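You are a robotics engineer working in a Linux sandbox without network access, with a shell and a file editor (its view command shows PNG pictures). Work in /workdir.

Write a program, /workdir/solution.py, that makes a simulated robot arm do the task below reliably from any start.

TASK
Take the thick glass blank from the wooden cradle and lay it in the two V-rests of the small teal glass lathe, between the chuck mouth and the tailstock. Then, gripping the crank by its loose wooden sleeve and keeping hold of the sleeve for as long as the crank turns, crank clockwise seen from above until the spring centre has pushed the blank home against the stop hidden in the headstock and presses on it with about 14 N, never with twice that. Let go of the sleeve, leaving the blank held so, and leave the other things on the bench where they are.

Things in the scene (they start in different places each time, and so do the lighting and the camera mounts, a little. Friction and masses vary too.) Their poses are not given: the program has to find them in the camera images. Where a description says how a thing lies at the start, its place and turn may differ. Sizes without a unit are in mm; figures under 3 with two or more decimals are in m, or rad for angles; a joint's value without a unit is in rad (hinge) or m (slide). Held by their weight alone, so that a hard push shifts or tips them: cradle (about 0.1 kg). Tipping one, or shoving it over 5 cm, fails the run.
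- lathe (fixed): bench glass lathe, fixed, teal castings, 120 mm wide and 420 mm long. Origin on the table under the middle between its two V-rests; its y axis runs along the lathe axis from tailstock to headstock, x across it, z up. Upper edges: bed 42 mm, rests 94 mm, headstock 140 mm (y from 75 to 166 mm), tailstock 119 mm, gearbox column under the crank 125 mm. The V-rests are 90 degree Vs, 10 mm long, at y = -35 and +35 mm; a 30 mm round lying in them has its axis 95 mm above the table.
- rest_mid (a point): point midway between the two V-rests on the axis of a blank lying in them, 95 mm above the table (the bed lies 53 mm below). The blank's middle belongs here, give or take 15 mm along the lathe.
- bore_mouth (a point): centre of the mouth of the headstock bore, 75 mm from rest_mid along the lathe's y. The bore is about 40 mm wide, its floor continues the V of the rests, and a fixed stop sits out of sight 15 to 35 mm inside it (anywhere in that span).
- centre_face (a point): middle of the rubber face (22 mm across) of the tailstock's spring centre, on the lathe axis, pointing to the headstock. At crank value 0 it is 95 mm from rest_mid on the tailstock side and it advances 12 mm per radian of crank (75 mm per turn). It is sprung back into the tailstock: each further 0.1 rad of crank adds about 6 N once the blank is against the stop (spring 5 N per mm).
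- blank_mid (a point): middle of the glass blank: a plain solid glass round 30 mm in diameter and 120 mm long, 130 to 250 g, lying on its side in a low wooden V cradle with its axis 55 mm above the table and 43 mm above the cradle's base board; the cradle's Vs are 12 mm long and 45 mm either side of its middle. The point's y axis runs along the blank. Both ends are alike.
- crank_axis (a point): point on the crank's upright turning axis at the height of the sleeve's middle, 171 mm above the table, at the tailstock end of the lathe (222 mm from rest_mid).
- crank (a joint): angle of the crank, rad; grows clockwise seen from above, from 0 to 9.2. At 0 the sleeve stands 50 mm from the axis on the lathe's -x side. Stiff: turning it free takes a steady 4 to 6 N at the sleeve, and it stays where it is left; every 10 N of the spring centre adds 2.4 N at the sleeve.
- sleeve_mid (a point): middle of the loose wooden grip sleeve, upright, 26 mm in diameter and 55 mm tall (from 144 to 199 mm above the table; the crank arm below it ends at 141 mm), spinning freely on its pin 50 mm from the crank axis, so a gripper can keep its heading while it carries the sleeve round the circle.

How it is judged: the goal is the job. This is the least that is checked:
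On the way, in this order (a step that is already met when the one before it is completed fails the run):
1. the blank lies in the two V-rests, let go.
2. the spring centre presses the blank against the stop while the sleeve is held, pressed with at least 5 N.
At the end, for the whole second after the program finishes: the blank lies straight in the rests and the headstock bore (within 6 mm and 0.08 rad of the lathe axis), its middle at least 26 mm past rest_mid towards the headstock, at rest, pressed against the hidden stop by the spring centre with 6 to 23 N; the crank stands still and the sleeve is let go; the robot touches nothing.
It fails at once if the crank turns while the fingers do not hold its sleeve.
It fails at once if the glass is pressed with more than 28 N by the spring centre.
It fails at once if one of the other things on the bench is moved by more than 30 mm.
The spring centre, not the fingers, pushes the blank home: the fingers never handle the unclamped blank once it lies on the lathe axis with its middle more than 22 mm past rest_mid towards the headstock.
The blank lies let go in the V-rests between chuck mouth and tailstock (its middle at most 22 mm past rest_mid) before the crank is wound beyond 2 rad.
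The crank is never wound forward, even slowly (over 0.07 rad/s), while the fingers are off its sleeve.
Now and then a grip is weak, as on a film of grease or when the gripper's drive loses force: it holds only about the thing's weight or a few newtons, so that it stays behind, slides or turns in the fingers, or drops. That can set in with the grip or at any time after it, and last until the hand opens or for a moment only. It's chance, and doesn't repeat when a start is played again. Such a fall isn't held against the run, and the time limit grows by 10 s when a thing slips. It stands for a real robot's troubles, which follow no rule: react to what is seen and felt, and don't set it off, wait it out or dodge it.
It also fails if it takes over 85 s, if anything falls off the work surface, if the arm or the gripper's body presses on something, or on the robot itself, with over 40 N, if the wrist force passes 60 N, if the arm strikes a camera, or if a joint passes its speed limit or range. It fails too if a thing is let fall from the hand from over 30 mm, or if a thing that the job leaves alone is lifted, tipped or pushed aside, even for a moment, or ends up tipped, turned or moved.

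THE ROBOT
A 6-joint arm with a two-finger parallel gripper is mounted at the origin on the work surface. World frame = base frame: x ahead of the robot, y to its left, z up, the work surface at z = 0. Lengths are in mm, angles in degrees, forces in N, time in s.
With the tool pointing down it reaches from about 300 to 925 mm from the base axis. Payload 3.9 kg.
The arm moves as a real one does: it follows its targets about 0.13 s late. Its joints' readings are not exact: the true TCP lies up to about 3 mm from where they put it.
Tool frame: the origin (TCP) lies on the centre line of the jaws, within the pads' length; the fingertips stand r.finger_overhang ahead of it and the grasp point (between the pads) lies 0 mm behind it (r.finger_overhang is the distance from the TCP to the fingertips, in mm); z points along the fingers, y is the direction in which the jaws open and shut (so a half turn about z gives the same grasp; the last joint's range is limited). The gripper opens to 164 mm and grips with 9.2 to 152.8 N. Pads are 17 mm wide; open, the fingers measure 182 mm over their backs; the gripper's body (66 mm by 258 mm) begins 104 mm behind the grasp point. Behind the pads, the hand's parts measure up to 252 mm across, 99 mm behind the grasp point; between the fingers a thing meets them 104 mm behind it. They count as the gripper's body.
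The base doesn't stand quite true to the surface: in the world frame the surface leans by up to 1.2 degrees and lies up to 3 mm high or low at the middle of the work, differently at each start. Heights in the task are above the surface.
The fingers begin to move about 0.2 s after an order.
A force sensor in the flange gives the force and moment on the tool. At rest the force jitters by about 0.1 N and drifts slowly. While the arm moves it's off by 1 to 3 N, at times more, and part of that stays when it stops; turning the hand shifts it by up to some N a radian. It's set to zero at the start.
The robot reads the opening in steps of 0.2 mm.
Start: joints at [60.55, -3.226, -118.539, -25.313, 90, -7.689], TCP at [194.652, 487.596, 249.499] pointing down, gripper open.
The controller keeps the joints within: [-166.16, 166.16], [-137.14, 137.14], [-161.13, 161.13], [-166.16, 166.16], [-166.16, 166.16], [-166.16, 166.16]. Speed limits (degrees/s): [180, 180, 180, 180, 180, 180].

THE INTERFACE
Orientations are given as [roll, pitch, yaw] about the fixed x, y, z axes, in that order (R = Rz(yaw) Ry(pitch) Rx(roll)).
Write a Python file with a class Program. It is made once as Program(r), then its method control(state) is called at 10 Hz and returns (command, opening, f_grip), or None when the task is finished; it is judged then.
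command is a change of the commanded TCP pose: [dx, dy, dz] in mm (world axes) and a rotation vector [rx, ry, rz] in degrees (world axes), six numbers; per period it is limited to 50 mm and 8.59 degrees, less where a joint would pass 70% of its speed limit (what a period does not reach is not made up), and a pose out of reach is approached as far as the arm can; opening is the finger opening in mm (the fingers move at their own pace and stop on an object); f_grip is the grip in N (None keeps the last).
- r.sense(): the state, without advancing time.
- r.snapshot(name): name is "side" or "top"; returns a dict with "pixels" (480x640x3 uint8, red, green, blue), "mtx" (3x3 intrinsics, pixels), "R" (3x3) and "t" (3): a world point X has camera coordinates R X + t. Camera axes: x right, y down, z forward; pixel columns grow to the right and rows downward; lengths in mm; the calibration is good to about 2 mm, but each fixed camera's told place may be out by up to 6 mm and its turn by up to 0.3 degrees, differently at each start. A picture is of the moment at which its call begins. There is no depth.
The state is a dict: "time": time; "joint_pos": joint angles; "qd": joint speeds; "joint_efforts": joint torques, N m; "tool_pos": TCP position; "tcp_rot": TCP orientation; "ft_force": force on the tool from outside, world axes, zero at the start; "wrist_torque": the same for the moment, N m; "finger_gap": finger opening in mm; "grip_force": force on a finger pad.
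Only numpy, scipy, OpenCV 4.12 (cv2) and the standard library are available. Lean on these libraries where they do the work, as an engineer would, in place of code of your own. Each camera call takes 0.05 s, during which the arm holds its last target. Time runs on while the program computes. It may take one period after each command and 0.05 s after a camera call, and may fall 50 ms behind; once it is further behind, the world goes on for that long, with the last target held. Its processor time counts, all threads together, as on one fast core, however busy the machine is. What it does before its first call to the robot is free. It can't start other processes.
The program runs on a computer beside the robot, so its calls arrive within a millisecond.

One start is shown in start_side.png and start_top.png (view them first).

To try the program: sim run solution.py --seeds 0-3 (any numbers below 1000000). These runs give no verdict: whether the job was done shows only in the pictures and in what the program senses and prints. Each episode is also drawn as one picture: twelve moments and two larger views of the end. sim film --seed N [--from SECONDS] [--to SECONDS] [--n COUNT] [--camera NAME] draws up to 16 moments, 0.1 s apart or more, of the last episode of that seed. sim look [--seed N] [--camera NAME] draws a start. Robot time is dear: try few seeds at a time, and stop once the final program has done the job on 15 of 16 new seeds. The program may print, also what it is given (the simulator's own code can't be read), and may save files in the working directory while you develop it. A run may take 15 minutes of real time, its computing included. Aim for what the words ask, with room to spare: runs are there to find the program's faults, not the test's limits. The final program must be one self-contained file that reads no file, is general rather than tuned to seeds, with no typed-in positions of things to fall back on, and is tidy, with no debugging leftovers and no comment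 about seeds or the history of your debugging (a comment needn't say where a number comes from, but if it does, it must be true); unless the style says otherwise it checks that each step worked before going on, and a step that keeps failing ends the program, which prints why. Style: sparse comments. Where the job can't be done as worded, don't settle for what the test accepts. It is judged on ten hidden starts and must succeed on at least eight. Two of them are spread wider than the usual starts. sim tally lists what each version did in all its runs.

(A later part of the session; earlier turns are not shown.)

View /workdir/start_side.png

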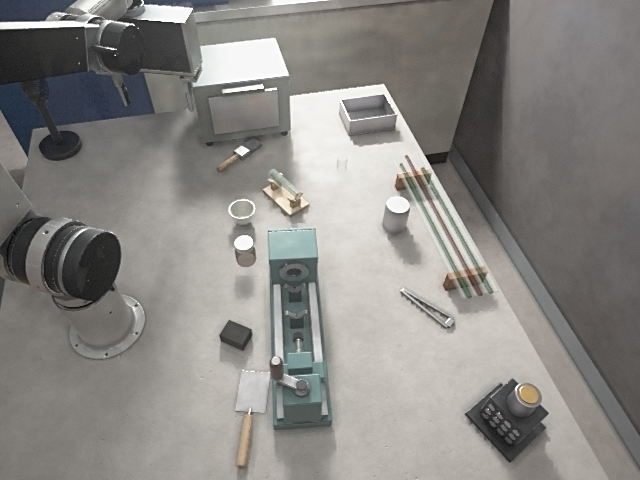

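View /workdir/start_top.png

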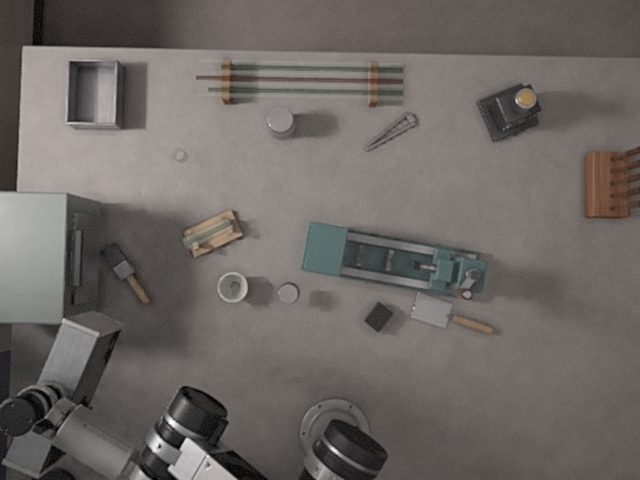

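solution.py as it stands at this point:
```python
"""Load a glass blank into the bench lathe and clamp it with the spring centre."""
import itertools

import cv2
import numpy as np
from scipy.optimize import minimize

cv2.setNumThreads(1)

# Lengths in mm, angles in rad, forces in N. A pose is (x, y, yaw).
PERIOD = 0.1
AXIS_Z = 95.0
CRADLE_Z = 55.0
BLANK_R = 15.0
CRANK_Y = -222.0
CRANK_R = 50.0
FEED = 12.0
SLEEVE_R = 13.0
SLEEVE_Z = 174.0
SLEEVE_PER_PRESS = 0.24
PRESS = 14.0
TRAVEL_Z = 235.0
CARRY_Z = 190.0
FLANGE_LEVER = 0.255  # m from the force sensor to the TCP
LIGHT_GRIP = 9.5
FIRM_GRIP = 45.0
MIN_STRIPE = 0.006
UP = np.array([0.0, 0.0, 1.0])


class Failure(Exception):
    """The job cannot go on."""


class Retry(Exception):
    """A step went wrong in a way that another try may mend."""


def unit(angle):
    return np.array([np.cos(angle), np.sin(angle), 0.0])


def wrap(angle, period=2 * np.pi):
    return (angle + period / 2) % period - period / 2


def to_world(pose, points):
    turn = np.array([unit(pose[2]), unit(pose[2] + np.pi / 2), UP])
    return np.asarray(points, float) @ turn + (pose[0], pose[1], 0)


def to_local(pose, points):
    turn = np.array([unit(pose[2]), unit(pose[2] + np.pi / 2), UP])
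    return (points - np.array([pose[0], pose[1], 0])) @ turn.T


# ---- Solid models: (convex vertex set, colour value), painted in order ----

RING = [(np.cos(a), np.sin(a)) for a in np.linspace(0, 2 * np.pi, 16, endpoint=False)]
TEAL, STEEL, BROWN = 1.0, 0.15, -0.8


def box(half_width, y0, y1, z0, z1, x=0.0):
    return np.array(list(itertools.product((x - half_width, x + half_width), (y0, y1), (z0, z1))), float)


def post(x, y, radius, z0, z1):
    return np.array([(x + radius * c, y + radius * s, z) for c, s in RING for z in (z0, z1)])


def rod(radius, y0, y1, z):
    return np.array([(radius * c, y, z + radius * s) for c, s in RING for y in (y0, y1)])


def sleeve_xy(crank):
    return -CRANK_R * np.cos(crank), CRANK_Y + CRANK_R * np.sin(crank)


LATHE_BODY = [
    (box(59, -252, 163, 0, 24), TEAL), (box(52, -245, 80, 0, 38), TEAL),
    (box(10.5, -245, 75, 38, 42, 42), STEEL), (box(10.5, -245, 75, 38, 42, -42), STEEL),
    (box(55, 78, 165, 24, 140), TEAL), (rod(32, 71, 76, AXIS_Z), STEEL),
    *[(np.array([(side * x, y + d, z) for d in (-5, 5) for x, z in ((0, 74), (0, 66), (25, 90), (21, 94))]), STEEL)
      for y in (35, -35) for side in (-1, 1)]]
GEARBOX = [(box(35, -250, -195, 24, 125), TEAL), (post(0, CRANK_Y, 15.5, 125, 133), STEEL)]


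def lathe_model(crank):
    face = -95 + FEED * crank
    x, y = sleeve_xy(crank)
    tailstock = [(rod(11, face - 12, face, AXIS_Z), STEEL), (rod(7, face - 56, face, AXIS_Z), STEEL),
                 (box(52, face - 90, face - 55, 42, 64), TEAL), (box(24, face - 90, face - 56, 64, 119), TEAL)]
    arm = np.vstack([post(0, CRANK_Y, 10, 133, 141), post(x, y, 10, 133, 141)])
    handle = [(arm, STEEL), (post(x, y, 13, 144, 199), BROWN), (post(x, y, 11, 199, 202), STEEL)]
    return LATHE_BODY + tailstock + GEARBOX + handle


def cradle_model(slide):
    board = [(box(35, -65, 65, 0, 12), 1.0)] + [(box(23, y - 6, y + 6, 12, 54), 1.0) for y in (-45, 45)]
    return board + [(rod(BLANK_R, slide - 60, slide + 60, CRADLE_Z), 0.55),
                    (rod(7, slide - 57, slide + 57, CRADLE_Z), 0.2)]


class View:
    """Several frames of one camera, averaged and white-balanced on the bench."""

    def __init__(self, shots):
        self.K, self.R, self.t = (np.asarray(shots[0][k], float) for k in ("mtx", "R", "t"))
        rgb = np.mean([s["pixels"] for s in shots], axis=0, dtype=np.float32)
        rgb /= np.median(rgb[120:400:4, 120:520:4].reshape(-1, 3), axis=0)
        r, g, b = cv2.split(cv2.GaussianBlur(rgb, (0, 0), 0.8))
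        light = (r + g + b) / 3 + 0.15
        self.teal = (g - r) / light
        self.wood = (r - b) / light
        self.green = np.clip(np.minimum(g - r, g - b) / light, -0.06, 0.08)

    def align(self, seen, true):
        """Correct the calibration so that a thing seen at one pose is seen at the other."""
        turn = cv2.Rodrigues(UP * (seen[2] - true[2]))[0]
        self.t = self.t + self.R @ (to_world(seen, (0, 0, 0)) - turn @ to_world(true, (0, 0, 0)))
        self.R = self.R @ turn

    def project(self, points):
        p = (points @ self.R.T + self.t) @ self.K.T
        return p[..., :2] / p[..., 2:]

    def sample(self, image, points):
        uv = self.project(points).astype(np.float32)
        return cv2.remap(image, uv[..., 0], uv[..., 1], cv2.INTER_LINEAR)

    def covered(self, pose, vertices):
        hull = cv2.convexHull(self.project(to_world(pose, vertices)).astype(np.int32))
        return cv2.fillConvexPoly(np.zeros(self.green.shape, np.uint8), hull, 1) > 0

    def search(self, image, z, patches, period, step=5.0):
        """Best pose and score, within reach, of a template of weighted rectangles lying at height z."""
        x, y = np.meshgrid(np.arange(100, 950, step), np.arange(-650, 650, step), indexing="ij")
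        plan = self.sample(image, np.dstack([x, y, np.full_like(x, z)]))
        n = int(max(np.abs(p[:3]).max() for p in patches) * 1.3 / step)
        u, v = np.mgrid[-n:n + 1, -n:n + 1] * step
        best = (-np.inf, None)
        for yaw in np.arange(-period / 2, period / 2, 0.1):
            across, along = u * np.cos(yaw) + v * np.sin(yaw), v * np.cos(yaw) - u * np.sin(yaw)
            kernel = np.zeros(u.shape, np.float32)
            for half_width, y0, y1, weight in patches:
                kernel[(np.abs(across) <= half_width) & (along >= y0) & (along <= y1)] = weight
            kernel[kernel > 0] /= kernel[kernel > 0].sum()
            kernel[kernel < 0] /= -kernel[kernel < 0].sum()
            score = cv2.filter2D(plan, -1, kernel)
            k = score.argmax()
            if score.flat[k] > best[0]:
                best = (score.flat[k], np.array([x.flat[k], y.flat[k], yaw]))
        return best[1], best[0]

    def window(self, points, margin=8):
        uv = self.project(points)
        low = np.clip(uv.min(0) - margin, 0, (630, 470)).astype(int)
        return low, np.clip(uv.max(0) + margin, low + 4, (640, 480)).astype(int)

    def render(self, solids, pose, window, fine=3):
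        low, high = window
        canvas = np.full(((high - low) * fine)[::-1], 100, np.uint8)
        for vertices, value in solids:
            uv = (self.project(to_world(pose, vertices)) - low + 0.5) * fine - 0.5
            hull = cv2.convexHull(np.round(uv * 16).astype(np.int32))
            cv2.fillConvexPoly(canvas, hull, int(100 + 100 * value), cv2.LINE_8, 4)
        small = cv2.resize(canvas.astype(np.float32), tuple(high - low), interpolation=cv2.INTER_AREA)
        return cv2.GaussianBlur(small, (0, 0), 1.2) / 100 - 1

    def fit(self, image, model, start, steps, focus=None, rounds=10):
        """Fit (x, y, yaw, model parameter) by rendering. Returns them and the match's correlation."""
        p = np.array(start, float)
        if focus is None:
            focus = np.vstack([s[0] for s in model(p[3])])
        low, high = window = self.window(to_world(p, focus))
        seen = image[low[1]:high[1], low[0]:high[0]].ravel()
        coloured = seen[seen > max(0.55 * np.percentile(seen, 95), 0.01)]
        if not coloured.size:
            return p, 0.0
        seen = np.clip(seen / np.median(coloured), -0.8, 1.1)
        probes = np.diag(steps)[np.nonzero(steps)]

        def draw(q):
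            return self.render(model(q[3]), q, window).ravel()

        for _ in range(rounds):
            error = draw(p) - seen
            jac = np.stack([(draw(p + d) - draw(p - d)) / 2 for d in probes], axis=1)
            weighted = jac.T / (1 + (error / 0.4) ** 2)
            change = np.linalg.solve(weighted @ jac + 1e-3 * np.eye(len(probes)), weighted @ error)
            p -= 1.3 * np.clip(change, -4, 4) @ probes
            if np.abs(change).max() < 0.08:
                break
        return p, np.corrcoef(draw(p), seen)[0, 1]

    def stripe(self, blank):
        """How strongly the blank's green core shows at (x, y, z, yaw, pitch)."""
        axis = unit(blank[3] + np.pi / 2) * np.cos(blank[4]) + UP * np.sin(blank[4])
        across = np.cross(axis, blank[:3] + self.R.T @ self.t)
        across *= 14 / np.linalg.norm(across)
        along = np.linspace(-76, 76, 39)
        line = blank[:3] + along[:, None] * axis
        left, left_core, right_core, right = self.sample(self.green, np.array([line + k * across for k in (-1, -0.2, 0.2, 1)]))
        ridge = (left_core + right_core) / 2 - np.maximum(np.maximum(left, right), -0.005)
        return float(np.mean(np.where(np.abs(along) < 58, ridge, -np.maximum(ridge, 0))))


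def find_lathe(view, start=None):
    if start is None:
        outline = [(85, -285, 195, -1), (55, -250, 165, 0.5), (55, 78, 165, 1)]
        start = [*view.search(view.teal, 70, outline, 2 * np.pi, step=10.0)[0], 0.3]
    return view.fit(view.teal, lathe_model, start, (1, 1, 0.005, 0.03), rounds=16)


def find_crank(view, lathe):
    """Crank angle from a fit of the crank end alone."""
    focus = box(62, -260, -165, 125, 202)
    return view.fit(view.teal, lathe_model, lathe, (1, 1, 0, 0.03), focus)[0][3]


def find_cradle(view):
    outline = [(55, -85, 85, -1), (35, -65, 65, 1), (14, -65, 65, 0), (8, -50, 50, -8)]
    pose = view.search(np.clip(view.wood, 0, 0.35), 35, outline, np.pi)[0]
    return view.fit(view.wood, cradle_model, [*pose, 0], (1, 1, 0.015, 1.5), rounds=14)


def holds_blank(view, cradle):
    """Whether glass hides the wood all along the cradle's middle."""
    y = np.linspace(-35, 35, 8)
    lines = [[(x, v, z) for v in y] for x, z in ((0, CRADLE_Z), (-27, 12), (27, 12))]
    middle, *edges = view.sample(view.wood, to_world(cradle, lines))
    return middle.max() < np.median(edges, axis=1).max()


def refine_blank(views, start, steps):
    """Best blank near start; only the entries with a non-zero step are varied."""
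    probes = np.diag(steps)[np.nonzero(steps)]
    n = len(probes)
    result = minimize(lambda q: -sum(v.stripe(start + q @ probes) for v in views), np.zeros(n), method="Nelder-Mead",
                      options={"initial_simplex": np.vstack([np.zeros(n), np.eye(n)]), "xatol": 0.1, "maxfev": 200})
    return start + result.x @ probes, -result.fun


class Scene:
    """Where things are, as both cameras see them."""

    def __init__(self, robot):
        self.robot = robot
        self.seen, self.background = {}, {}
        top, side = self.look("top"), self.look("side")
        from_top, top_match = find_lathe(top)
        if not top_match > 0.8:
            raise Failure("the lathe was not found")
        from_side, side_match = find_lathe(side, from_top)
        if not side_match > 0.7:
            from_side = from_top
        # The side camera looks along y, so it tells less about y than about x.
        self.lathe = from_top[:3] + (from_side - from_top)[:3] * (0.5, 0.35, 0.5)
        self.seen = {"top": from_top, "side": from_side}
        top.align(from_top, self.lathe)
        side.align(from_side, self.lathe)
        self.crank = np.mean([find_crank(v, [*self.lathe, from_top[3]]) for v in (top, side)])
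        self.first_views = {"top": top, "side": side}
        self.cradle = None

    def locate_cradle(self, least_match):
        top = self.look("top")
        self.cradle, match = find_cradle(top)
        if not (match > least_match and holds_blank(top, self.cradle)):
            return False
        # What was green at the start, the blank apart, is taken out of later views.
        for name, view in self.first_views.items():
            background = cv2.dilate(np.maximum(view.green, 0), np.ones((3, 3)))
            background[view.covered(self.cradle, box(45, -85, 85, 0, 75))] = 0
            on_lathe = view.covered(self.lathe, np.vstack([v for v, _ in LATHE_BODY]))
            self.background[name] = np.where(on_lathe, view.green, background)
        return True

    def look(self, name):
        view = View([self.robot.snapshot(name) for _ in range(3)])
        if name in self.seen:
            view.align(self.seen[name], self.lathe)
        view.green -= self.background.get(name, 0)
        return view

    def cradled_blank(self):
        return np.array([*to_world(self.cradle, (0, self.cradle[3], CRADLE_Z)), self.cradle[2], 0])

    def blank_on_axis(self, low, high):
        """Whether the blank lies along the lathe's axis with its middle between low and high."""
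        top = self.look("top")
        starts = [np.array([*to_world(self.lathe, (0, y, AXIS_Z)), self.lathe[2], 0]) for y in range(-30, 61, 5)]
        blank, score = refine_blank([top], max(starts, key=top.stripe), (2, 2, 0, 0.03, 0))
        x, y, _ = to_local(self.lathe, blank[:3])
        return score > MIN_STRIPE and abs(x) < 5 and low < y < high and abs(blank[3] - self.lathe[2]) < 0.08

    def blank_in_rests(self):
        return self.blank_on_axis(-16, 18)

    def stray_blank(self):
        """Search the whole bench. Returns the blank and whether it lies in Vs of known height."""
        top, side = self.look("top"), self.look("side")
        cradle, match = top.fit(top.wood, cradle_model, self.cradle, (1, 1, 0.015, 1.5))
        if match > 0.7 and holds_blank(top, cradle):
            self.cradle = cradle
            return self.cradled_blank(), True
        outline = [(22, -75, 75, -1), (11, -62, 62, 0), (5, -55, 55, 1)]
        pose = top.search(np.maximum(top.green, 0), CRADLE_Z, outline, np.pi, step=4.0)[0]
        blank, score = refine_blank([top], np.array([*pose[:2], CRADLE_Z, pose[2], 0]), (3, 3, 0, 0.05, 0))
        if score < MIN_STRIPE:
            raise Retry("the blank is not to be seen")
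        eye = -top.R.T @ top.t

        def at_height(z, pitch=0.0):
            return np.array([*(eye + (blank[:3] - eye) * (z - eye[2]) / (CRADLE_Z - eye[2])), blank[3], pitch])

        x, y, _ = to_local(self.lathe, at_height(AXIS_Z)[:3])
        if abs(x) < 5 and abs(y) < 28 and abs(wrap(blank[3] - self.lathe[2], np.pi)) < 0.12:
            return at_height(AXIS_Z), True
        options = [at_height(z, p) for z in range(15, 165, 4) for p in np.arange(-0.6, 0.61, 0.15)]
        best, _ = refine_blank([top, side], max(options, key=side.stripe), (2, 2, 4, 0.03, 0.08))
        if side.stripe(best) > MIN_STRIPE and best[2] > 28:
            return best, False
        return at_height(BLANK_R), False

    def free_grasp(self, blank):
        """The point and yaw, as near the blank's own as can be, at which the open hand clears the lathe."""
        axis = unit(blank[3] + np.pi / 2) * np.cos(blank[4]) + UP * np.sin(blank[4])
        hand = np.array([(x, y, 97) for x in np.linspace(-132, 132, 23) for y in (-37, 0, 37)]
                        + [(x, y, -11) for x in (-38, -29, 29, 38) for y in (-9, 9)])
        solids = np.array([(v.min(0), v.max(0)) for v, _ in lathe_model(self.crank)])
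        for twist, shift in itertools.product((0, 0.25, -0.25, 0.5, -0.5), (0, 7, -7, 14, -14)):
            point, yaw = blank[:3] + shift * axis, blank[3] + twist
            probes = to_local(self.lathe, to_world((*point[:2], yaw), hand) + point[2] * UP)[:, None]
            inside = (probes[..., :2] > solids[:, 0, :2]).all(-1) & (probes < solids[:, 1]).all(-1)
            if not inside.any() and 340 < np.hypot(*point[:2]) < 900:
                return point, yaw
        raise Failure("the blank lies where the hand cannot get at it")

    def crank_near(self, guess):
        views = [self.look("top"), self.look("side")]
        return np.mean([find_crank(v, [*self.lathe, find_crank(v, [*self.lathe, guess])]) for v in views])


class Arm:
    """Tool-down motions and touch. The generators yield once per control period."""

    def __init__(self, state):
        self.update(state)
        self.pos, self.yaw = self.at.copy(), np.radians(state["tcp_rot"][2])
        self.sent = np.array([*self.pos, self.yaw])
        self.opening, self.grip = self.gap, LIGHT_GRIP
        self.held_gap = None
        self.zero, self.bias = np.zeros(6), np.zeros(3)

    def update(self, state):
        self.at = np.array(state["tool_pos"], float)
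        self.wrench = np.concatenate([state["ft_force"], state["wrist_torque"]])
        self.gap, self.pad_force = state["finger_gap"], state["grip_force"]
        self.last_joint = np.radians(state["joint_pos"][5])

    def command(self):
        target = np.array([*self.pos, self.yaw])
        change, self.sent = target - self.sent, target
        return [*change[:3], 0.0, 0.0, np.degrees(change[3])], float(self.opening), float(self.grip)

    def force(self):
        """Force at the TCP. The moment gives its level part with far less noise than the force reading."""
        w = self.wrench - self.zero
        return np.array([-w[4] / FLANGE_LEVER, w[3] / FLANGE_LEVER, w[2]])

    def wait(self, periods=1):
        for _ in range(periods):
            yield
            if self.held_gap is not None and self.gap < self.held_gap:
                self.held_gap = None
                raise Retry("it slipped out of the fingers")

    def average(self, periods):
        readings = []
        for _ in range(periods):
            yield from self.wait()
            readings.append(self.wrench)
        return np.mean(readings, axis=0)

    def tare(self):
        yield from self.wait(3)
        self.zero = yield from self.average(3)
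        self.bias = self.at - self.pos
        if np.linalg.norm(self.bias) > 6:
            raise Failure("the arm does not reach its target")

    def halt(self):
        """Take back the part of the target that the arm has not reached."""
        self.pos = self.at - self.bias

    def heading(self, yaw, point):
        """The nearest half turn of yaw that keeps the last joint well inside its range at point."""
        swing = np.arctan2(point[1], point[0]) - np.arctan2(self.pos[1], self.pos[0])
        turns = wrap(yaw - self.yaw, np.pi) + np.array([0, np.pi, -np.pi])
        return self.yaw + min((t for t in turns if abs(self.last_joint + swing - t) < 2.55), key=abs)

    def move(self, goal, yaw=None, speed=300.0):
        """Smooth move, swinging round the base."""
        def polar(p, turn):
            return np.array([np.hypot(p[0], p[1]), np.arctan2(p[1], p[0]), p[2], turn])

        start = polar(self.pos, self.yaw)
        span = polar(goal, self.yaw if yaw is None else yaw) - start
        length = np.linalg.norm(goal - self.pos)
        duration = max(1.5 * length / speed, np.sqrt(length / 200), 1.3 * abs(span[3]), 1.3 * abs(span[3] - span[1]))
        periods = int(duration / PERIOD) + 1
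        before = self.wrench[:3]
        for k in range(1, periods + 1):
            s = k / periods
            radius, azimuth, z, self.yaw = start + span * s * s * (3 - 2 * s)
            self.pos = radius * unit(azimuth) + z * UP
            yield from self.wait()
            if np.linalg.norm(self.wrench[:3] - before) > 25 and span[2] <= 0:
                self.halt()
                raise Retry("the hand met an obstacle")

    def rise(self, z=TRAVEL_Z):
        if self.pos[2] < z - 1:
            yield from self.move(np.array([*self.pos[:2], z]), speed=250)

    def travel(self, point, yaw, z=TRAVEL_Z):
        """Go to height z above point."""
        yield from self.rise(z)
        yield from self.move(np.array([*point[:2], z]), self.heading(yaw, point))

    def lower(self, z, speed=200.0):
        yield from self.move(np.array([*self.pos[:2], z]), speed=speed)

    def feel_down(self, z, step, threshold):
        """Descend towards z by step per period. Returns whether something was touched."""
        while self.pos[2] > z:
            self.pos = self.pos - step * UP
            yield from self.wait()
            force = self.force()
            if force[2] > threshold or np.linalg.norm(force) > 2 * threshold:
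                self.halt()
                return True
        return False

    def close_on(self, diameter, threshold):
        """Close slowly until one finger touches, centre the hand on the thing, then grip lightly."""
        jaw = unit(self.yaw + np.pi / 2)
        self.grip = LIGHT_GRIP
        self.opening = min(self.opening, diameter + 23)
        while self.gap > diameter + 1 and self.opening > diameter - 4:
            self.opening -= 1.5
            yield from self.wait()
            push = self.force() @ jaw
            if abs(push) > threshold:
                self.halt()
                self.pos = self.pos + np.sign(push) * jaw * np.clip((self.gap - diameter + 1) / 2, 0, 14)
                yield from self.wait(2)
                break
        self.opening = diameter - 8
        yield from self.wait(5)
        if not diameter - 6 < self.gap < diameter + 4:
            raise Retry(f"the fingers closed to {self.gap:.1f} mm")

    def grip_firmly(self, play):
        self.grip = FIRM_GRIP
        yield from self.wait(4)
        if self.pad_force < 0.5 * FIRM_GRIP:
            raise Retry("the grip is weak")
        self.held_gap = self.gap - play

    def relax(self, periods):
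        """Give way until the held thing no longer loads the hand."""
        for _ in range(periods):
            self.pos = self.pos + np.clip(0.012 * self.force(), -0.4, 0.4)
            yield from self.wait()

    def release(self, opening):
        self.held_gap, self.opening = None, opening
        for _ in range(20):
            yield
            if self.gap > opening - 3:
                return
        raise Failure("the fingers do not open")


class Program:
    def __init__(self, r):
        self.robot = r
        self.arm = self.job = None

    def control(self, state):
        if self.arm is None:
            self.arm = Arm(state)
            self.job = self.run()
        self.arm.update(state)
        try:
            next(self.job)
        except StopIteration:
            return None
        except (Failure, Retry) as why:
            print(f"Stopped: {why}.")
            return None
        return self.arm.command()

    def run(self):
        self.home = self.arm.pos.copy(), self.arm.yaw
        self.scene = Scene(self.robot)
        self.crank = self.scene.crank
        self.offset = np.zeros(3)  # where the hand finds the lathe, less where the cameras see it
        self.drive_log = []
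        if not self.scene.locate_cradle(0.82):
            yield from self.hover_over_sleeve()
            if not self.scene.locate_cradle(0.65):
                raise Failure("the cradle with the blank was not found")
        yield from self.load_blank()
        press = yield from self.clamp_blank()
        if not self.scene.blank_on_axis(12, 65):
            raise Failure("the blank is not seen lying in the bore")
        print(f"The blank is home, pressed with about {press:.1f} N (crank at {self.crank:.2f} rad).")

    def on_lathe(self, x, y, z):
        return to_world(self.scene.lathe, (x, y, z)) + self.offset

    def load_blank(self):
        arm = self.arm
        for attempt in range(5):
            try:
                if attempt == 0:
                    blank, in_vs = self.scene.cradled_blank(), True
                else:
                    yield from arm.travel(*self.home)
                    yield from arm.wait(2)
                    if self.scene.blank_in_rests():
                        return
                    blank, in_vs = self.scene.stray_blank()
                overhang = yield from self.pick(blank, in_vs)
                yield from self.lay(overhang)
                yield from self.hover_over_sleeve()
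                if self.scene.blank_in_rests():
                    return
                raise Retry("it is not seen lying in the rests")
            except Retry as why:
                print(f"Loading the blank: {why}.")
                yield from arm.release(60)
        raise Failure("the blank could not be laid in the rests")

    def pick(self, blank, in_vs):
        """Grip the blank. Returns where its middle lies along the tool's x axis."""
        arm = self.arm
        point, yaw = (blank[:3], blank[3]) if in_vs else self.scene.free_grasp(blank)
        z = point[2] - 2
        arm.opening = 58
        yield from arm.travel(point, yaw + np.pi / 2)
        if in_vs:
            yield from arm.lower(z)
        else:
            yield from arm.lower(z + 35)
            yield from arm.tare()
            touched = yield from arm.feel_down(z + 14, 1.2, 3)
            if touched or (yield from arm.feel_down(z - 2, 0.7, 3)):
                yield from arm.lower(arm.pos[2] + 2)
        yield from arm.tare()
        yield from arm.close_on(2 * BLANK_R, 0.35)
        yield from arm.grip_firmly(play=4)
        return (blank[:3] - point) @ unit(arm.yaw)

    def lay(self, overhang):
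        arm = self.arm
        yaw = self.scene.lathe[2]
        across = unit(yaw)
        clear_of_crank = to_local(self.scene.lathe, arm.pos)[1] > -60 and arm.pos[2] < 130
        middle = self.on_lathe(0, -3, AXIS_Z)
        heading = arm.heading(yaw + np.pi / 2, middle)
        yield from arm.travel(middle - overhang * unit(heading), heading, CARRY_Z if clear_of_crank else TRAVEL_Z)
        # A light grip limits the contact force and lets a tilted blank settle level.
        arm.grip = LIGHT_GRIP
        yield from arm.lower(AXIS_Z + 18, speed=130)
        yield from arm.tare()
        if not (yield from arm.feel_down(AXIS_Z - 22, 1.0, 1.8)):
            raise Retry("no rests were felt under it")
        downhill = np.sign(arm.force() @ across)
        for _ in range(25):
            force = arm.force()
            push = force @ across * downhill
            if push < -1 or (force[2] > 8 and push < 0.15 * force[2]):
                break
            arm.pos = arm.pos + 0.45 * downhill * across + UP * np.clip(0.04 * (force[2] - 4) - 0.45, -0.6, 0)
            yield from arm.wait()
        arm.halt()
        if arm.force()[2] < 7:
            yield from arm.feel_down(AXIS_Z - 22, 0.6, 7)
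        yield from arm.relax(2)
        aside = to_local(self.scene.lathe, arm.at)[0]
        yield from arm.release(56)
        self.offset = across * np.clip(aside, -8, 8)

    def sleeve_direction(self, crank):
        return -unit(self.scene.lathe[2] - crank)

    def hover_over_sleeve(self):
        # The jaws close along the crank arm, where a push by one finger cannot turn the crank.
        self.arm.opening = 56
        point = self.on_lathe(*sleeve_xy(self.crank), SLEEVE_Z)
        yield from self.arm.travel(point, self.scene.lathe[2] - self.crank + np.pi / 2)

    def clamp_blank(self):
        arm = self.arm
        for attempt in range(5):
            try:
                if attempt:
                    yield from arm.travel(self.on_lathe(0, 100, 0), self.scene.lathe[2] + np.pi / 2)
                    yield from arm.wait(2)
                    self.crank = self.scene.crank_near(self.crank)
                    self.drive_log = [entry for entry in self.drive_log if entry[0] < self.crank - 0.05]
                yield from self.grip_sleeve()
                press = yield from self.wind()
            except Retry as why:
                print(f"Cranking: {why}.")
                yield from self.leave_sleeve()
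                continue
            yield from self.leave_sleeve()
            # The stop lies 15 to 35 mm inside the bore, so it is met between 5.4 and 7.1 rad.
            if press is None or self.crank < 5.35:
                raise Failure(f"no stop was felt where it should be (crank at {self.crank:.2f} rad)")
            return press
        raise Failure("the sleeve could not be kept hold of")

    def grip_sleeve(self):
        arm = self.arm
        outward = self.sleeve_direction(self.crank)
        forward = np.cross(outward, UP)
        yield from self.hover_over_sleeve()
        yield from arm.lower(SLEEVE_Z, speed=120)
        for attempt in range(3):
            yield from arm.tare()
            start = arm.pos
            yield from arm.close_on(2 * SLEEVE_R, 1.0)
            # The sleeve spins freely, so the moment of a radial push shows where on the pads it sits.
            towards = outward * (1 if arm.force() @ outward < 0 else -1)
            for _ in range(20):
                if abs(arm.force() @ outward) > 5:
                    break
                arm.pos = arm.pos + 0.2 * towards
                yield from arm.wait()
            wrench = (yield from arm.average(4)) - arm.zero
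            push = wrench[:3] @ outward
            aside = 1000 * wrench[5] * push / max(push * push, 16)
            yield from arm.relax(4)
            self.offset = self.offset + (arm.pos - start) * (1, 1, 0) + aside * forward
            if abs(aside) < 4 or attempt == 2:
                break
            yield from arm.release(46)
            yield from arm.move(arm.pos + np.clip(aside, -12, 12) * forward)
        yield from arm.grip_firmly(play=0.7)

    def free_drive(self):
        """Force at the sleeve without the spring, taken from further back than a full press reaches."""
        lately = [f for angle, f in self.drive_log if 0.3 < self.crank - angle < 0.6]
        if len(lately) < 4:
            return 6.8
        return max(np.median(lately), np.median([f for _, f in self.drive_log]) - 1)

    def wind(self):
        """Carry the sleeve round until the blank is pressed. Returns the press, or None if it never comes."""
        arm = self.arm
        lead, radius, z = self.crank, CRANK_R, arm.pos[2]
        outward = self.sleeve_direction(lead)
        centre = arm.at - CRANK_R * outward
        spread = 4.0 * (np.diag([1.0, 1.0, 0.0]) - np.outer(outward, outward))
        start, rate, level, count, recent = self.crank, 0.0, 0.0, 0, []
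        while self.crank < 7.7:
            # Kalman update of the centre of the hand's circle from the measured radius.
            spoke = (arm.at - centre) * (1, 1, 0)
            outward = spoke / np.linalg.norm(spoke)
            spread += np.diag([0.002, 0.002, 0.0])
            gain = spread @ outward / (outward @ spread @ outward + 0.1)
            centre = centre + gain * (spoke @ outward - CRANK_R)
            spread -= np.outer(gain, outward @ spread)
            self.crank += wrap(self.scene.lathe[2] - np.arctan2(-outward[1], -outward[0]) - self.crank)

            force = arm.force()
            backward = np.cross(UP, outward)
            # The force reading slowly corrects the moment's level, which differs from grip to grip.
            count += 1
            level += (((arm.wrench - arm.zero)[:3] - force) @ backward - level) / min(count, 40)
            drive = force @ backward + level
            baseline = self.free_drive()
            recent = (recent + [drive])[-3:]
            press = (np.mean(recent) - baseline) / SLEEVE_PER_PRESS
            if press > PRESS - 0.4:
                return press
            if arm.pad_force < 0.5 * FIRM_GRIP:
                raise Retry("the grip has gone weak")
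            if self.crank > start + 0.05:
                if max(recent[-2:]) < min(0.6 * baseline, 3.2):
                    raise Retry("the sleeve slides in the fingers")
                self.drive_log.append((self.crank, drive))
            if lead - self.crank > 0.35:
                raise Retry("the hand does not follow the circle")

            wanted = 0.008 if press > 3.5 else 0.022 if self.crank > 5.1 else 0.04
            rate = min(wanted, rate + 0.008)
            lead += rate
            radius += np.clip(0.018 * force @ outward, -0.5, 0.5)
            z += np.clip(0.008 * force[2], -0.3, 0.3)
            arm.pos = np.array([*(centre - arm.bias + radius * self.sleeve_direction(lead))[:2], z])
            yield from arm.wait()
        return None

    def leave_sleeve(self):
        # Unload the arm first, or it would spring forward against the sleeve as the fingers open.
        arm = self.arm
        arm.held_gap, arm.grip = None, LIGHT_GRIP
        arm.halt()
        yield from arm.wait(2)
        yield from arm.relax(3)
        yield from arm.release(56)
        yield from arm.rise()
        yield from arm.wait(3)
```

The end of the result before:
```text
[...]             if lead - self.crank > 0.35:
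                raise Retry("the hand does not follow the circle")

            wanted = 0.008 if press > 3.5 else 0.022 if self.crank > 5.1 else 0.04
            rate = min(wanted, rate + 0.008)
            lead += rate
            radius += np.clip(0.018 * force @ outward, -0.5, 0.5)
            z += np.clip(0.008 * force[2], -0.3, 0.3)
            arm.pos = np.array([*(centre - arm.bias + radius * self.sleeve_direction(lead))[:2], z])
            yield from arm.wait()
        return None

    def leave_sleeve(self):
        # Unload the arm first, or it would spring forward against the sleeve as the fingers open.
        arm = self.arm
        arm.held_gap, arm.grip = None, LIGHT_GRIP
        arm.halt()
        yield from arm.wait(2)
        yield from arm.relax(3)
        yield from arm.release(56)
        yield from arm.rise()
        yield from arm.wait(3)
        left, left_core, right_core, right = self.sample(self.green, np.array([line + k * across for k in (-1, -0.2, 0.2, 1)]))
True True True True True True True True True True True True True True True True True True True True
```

```bash
cd /workdir; python3 - <<'E'
s=open('solution.py').read()
def rep(a,b):
    global s
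    assert s.count(a)==1,a
    s=s.replace(a,b)
rep('''        left, left_core, right_core, right = self.sample(self.green, np.array([line + k * across for k in (-1, -0.2, 0.2, 1)]))
''','''        lines = np.array([line + k * across for k in (-1, -0.2, 0.2, 1)])
        left, left_core, right_core, right = self.sample(self.green, lines)
''')
rep("Best pose and score, within reach, of a template of weighted rectangles lying at height z.","Best pose, within reach, of a template of rectangles (half width, y0, y1, weight) at height z.")
rep("return best[1], best[0]","return best[1]")
rep("step=10.0)[0]","step=10.0)"); rep("35, outline, np.pi)[0]","35, outline, np.pi)"); rep("step=4.0)[0]","step=4.0)")
rep('''        if abs(x) < 5 and abs(y) < 28 and abs(wrap(blank[3] - self.lathe[2], np.pi)) < 0.12:
''','''        if abs(x) < 5 and -28 < y < 60 and abs(wrap(blank[3] - self.lathe[2], np.pi)) < 0.12:
            if y > 18:
                raise Failure("the blank has slid into the bore, where the fingers may not handle it")
''')
rep("# ---- Solid models: (convex vertex set, colour value), painted in order ----\n\n","# A model is a list of solids (convex vertex set, colour value), painted in order.\n")
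rep("FEED = 12.0\n","FEED = 12.0  # travel of the spring centre per rad of crank\n")
open('solution.py','w').write(s)
E
python3 -m pyflakes solution.py 2>/dev/null; sim run solution.py --seeds 1000-1007
```

```text
seed 1000: ran (44.28 s, 0.23 s of it while the program computed)
  peaks (forces smoothed over 0.04 s; joint_speed as a share of its limit): {'wrist_N': 25.42, 'joint_speed': 0.25}
  printed:
    The blank is home, pressed with about 13.8 N (crank at 6.58 rad).
seed 1001: ran (42.98 s, 0.23 s of it while the program computed)
  peaks (forces smoothed over 0.04 s; joint_speed as a share of its limit): {'wrist_N': 15.91, 'joint_speed': 0.31}
  printed:
    The blank is home, pressed with about 13.7 N (crank at 5.92 rad).
seed 1002: ran (49.28 s, 0.23 s of it while the program computed)
  peaks (forces smoothed over 0.04 s; joint_speed as a share of its limit): {'wrist_N': 15.77, 'joint_speed': 0.29}
  printed:
    The blank is home, pressed with about 13.6 N (crank at 6.60 rad).
seed 1003: ran (50.35 s, 0.2 s of it while the program computed)
  peaks (forces smoothed over 0.04 s; joint_speed as a share of its limit): {'wrist_N': 18.93, 'joint_speed': 0.26}
  printed:
    The blank is home, pressed with about 13.6 N (crank at 7.29 rad).
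seed 1004: ran (51.92 s, 0.27 s of it while the program computed)
  peaks (forces smoothed over 0.04 s; joint_speed as a share of its limit): {'wrist_N': 23.08, 'joint_speed': 0.35}
  printed:
    The blank is home, pressed with about 14.0 N (crank at 7.09 rad).
seed 1005: ran (49.53 s, 0.28 s of it while the program computed)
  peaks (forces smoothed over 0.04 s; joint_speed as a share of its limit): {'wrist_N': 17.29, 'joint_speed': 0.36}
  printed:
    The blank is home, pressed with about 14.1 N (crank at 7.29 rad).
seed 1006: ran (45.57 s, 0.22 s of it while the program computed)
  peaks (forces smoothed over 0.04 s; joint_speed as a share of its limit): {'wrist_N': 16.43, 'joint_speed': 0.22}
  printed:
    The blank is home, pressed with about 13.7 N (crank at 6.23 rad).
seed 1007: ran (50.8 s, 0.25 s of it while the program computed)
  peaks (forces smoothed over 0.04 s; joint_speed as a share of its limit): {'wrist_N': 21.83, 'joint_speed': 0.3}
  printed:
    The blank is home, pressed with about 14.0 N (crank at 6.09 rad).
seed 1000 drawn, picture: /workdir/pics/film_55_1000.png
seed 1001 drawn, picture: /workdir/pics/film_55_1001.png
seed 1002 drawn, picture: /workdir/pics/film_55_1002.png
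seed 1003 drawn, picture: /workdir/pics/film_55_1003.png
seed 1004 drawn, picture: /workdir/pics/film_55_1004.png
seed 1005 drawn, picture: /workdir/pics/film_55_1005.png
seed 1006 drawn, picture: /workdir/pics/film_55_1006.png
seed 1007 drawn, picture: /workdir/pics/film_55_1007.png
8 run
```

```bash
cd /workdir; sim run solution.py --seeds 1008-1015 | grep -v drawn; python3 - <<'E'
import cv2,glob,numpy as np
fs=sorted(glob.glob('pics/film_*_10[01][0-9].png'),key=lambda f:f[-8:]); print(len(fs))
o=[cv2.resize(cv2.imread(f)[675:,:600][60:340,60:520],None,fx=1.05,fy=1.05) for f in fs]
cv2.imwrite('pics/a.png',np.vstack([np.hstack(o[i:i+4]) for i in range(0,16,4)]))
E
```

View /workdir/pics/a.png

```text
seed 1008: ran (47.4 s, 0.25 s of it while the program computed)
  peaks (forces smoothed over 0.04 s; joint_speed as a share of its limit): {'wrist_N': 20.57, 'joint_speed': 0.32}
  printed:
    The blank is home, pressed with about 13.7 N (crank at 7.07 rad).
seed 1009: ran (49.56 s, 0.31 s of it while the program computed)
  peaks (forces smoothed over 0.04 s; joint_speed as a share of its limit): {'wrist_N': 19.4, 'joint_speed': 0.36}
  printed:
    The blank is home, pressed with about 14.0 N (crank at 6.56 rad).
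seed 1010: ran (47.06 s, 0.21 s of it while the program computed)
  peaks (forces smoothed over 0.04 s; joint_speed as a share of its limit): {'wrist_N': 16.19, 'joint_speed': 0.27}
  printed:
    The blank is home, pressed with about 13.7 N (crank at 6.91 rad).
seed 1011: ran (46.88 s, 0.23 s of it while the program computed)
  peaks (forces smoothed over 0.04 s; joint_speed as a share of its limit): {'wrist_N': 13.68, 'joint_speed': 0.32}
  printed:
    The blank is home, pressed with about 13.9 N (crank at 6.33 rad).
seed 1012: ran (45.32 s, 0.27 s of it while the program computed)
  peaks (forces smoothed over 0.04 s; joint_speed as a share of its limit): {'wrist_N': 12.85, 'joint_speed': 0.36}
  printed:
    The blank is home, pressed with about 13.9 N (crank at 6.81 rad).
seed 1013: ran (43.97 s, 0.22 s of it while the program computed)
  peaks (forces smoothed over 0.04 s; joint_speed as a share of its limit): {'wrist_N': 20.79, 'joint_speed': 0.28}
  printed:
    The blank is home, pressed with about 13.7 N (crank at 6.04 rad).
seed 1014: ran (42.17 s, 0.22 s of it while the program computed)
  peaks (forces smoothed over 0.04 s; joint_speed as a share of its limit): {'wrist_N': 18.01, 'joint_speed': 0.27}
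  printed:
    The blank is home, pressed with about 13.9 N (crank at 5.79 rad).
seed 1015: ran (45.77 s, 0.22 s of it while the program computed)
  peaks (forces smoothed over 0.04 s; joint_speed as a share of its limit): {'wrist_N': 22.94, 'joint_speed': 0.32}
  printed:
    The blank is home, pressed with about 13.6 N (crank at 5.85 rad).
8 run
16
```

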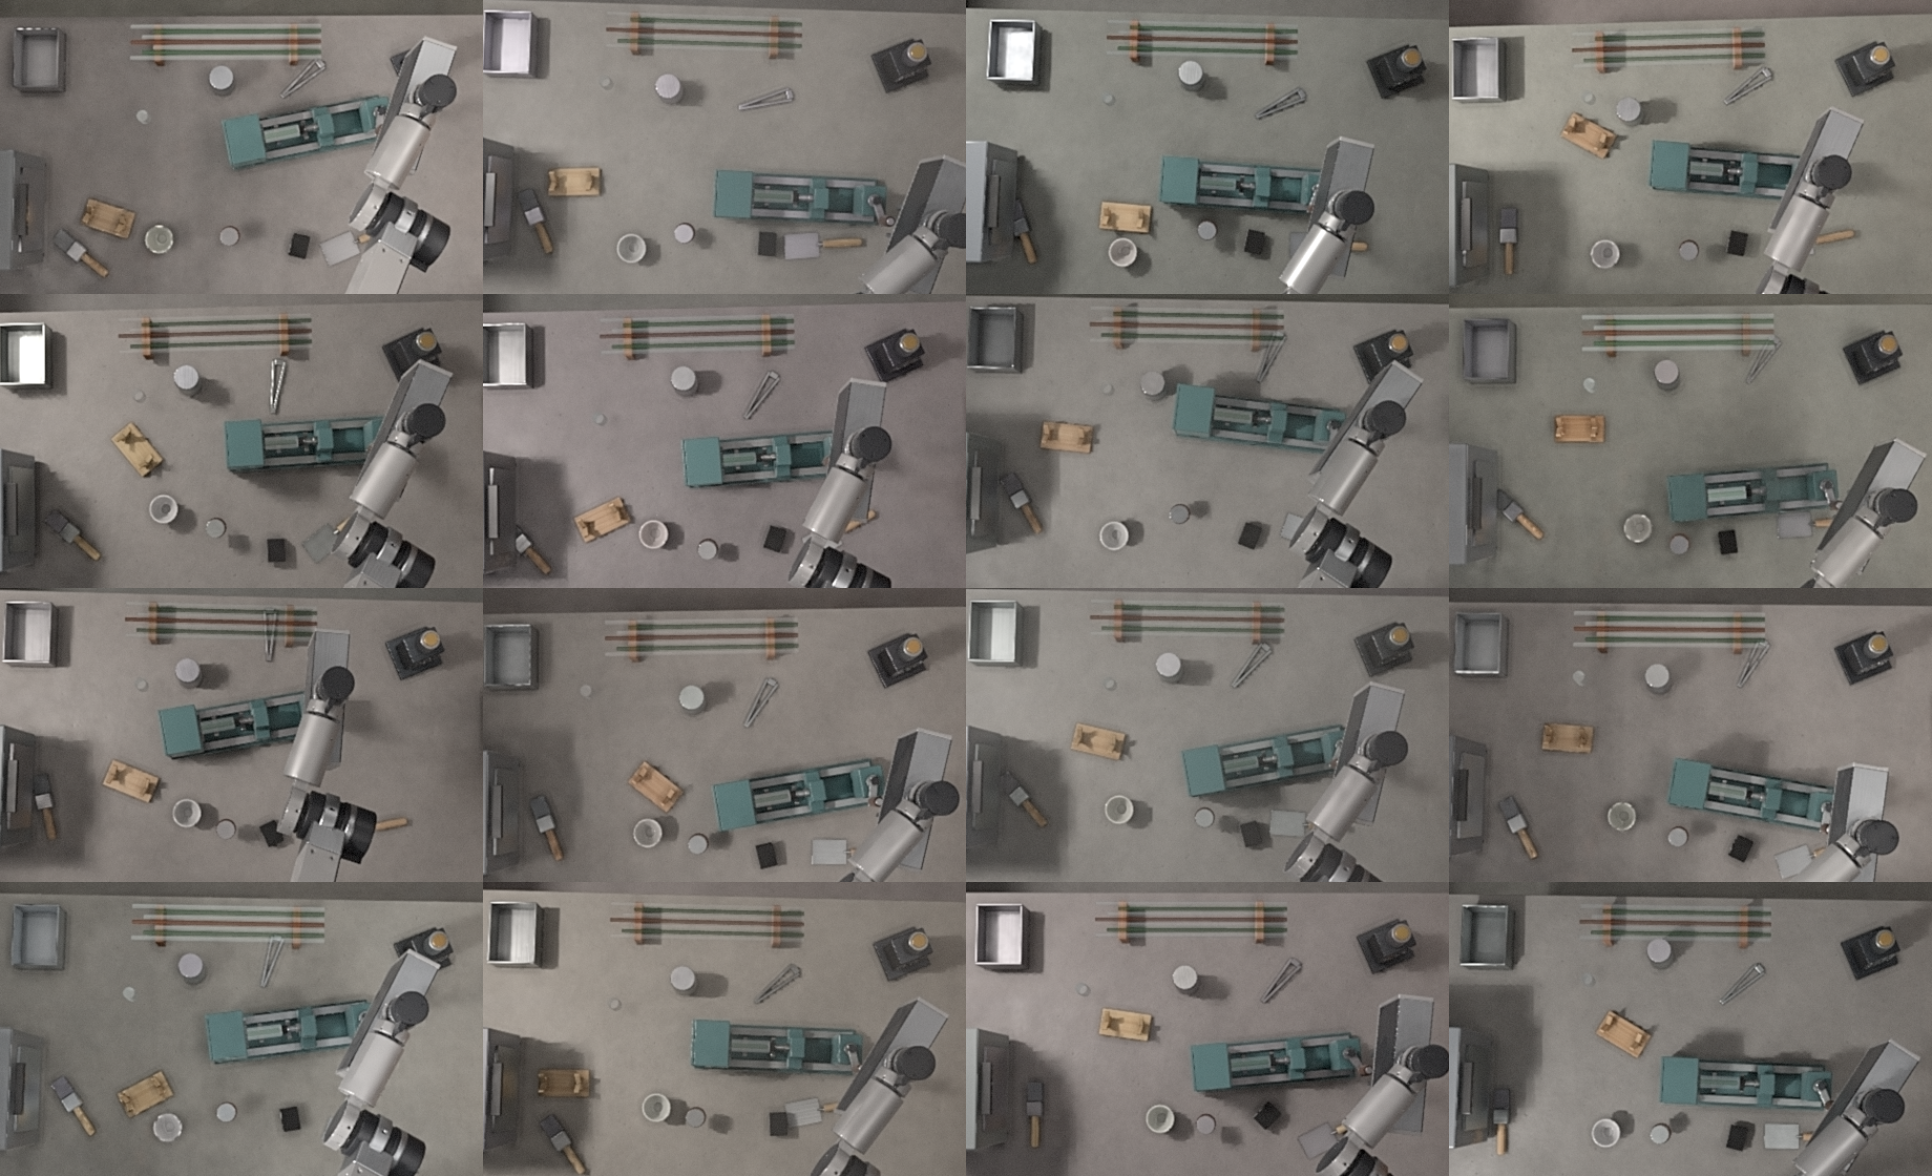

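```bash
cd /workdir; sim tally | tail -40; grep -nE "open\(|pickle|seed|print" solution.py; wc -l solution.py
```

```text
version 1, grab.py: 1 runs, on seeds 0; peak wrist force 0 N, highest fall 0 mm, largest shift of a thing to be left alone 0 mm
version 2, grab.py: 19 runs, on seeds 1-19; peak wrist force 0 N, highest fall 0 mm, largest shift of a thing to be left alone 0 mm
version 3, exp.py: 1 runs, on seeds 0; peak wrist force 26 N, highest fall 0 mm, largest shift of a thing to be left alone 4 mm
version 4, dev.py: 2 runs, on seeds 1-2; peak wrist force 22 N, highest fall 0 mm, largest shift of a thing to be left alone 1 mm
version 5, dev.py: 8 runs, on seeds 3-10; peak wrist force 26 N, highest fall 0 mm, largest shift of a thing to be left alone 1 mm
version 6, dev.py: 4 runs, on seeds 11-14; peak wrist force 64 N, highest fall 169 mm, largest shift of a thing to be left alone 18 mm
version 7, dev.py: 4 runs, on seeds 13-16; peak wrist force 17 N, highest fall 153 mm, largest shift of a thing to be left alone 32 mm
version 8, dev.py: 3 runs, on seeds 17-19; peak wrist force 26 N, highest fall 0 mm, largest shift of a thing to be left alone 1 mm
version 9, dev.py: 2 runs, on seeds 20-21; peak wrist force 17 N, highest fall 0 mm, largest shift of a thing to be left alone 1 mm
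version 10, dev.py: 2 runs, on seeds 22-23; peak wrist force 17 N, highest fall 0 mm, largest shift of a thing to be left alone 1 mm
version 11, dev.py: 1 runs, on seeds 24; peak wrist force 15 N, highest fall 1 mm, largest shift of a thing to be left alone 1 mm
version 12, solution.py as it stands: 16 runs, on seeds 1000-1015; peak wrist force 25 N, highest fall 0 mm, largest shift of a thing to be left alone 2 mm
504:            print(f"Stopped: {why}.")
522:        print(f"The blank is home, pressed with about {press:.1f} N (crank at {self.crank:.2f} rad).")
546:                print(f"Loading the blank: {why}.")
621:                print(f"Cranking: {why}.")
722 solution.py
```

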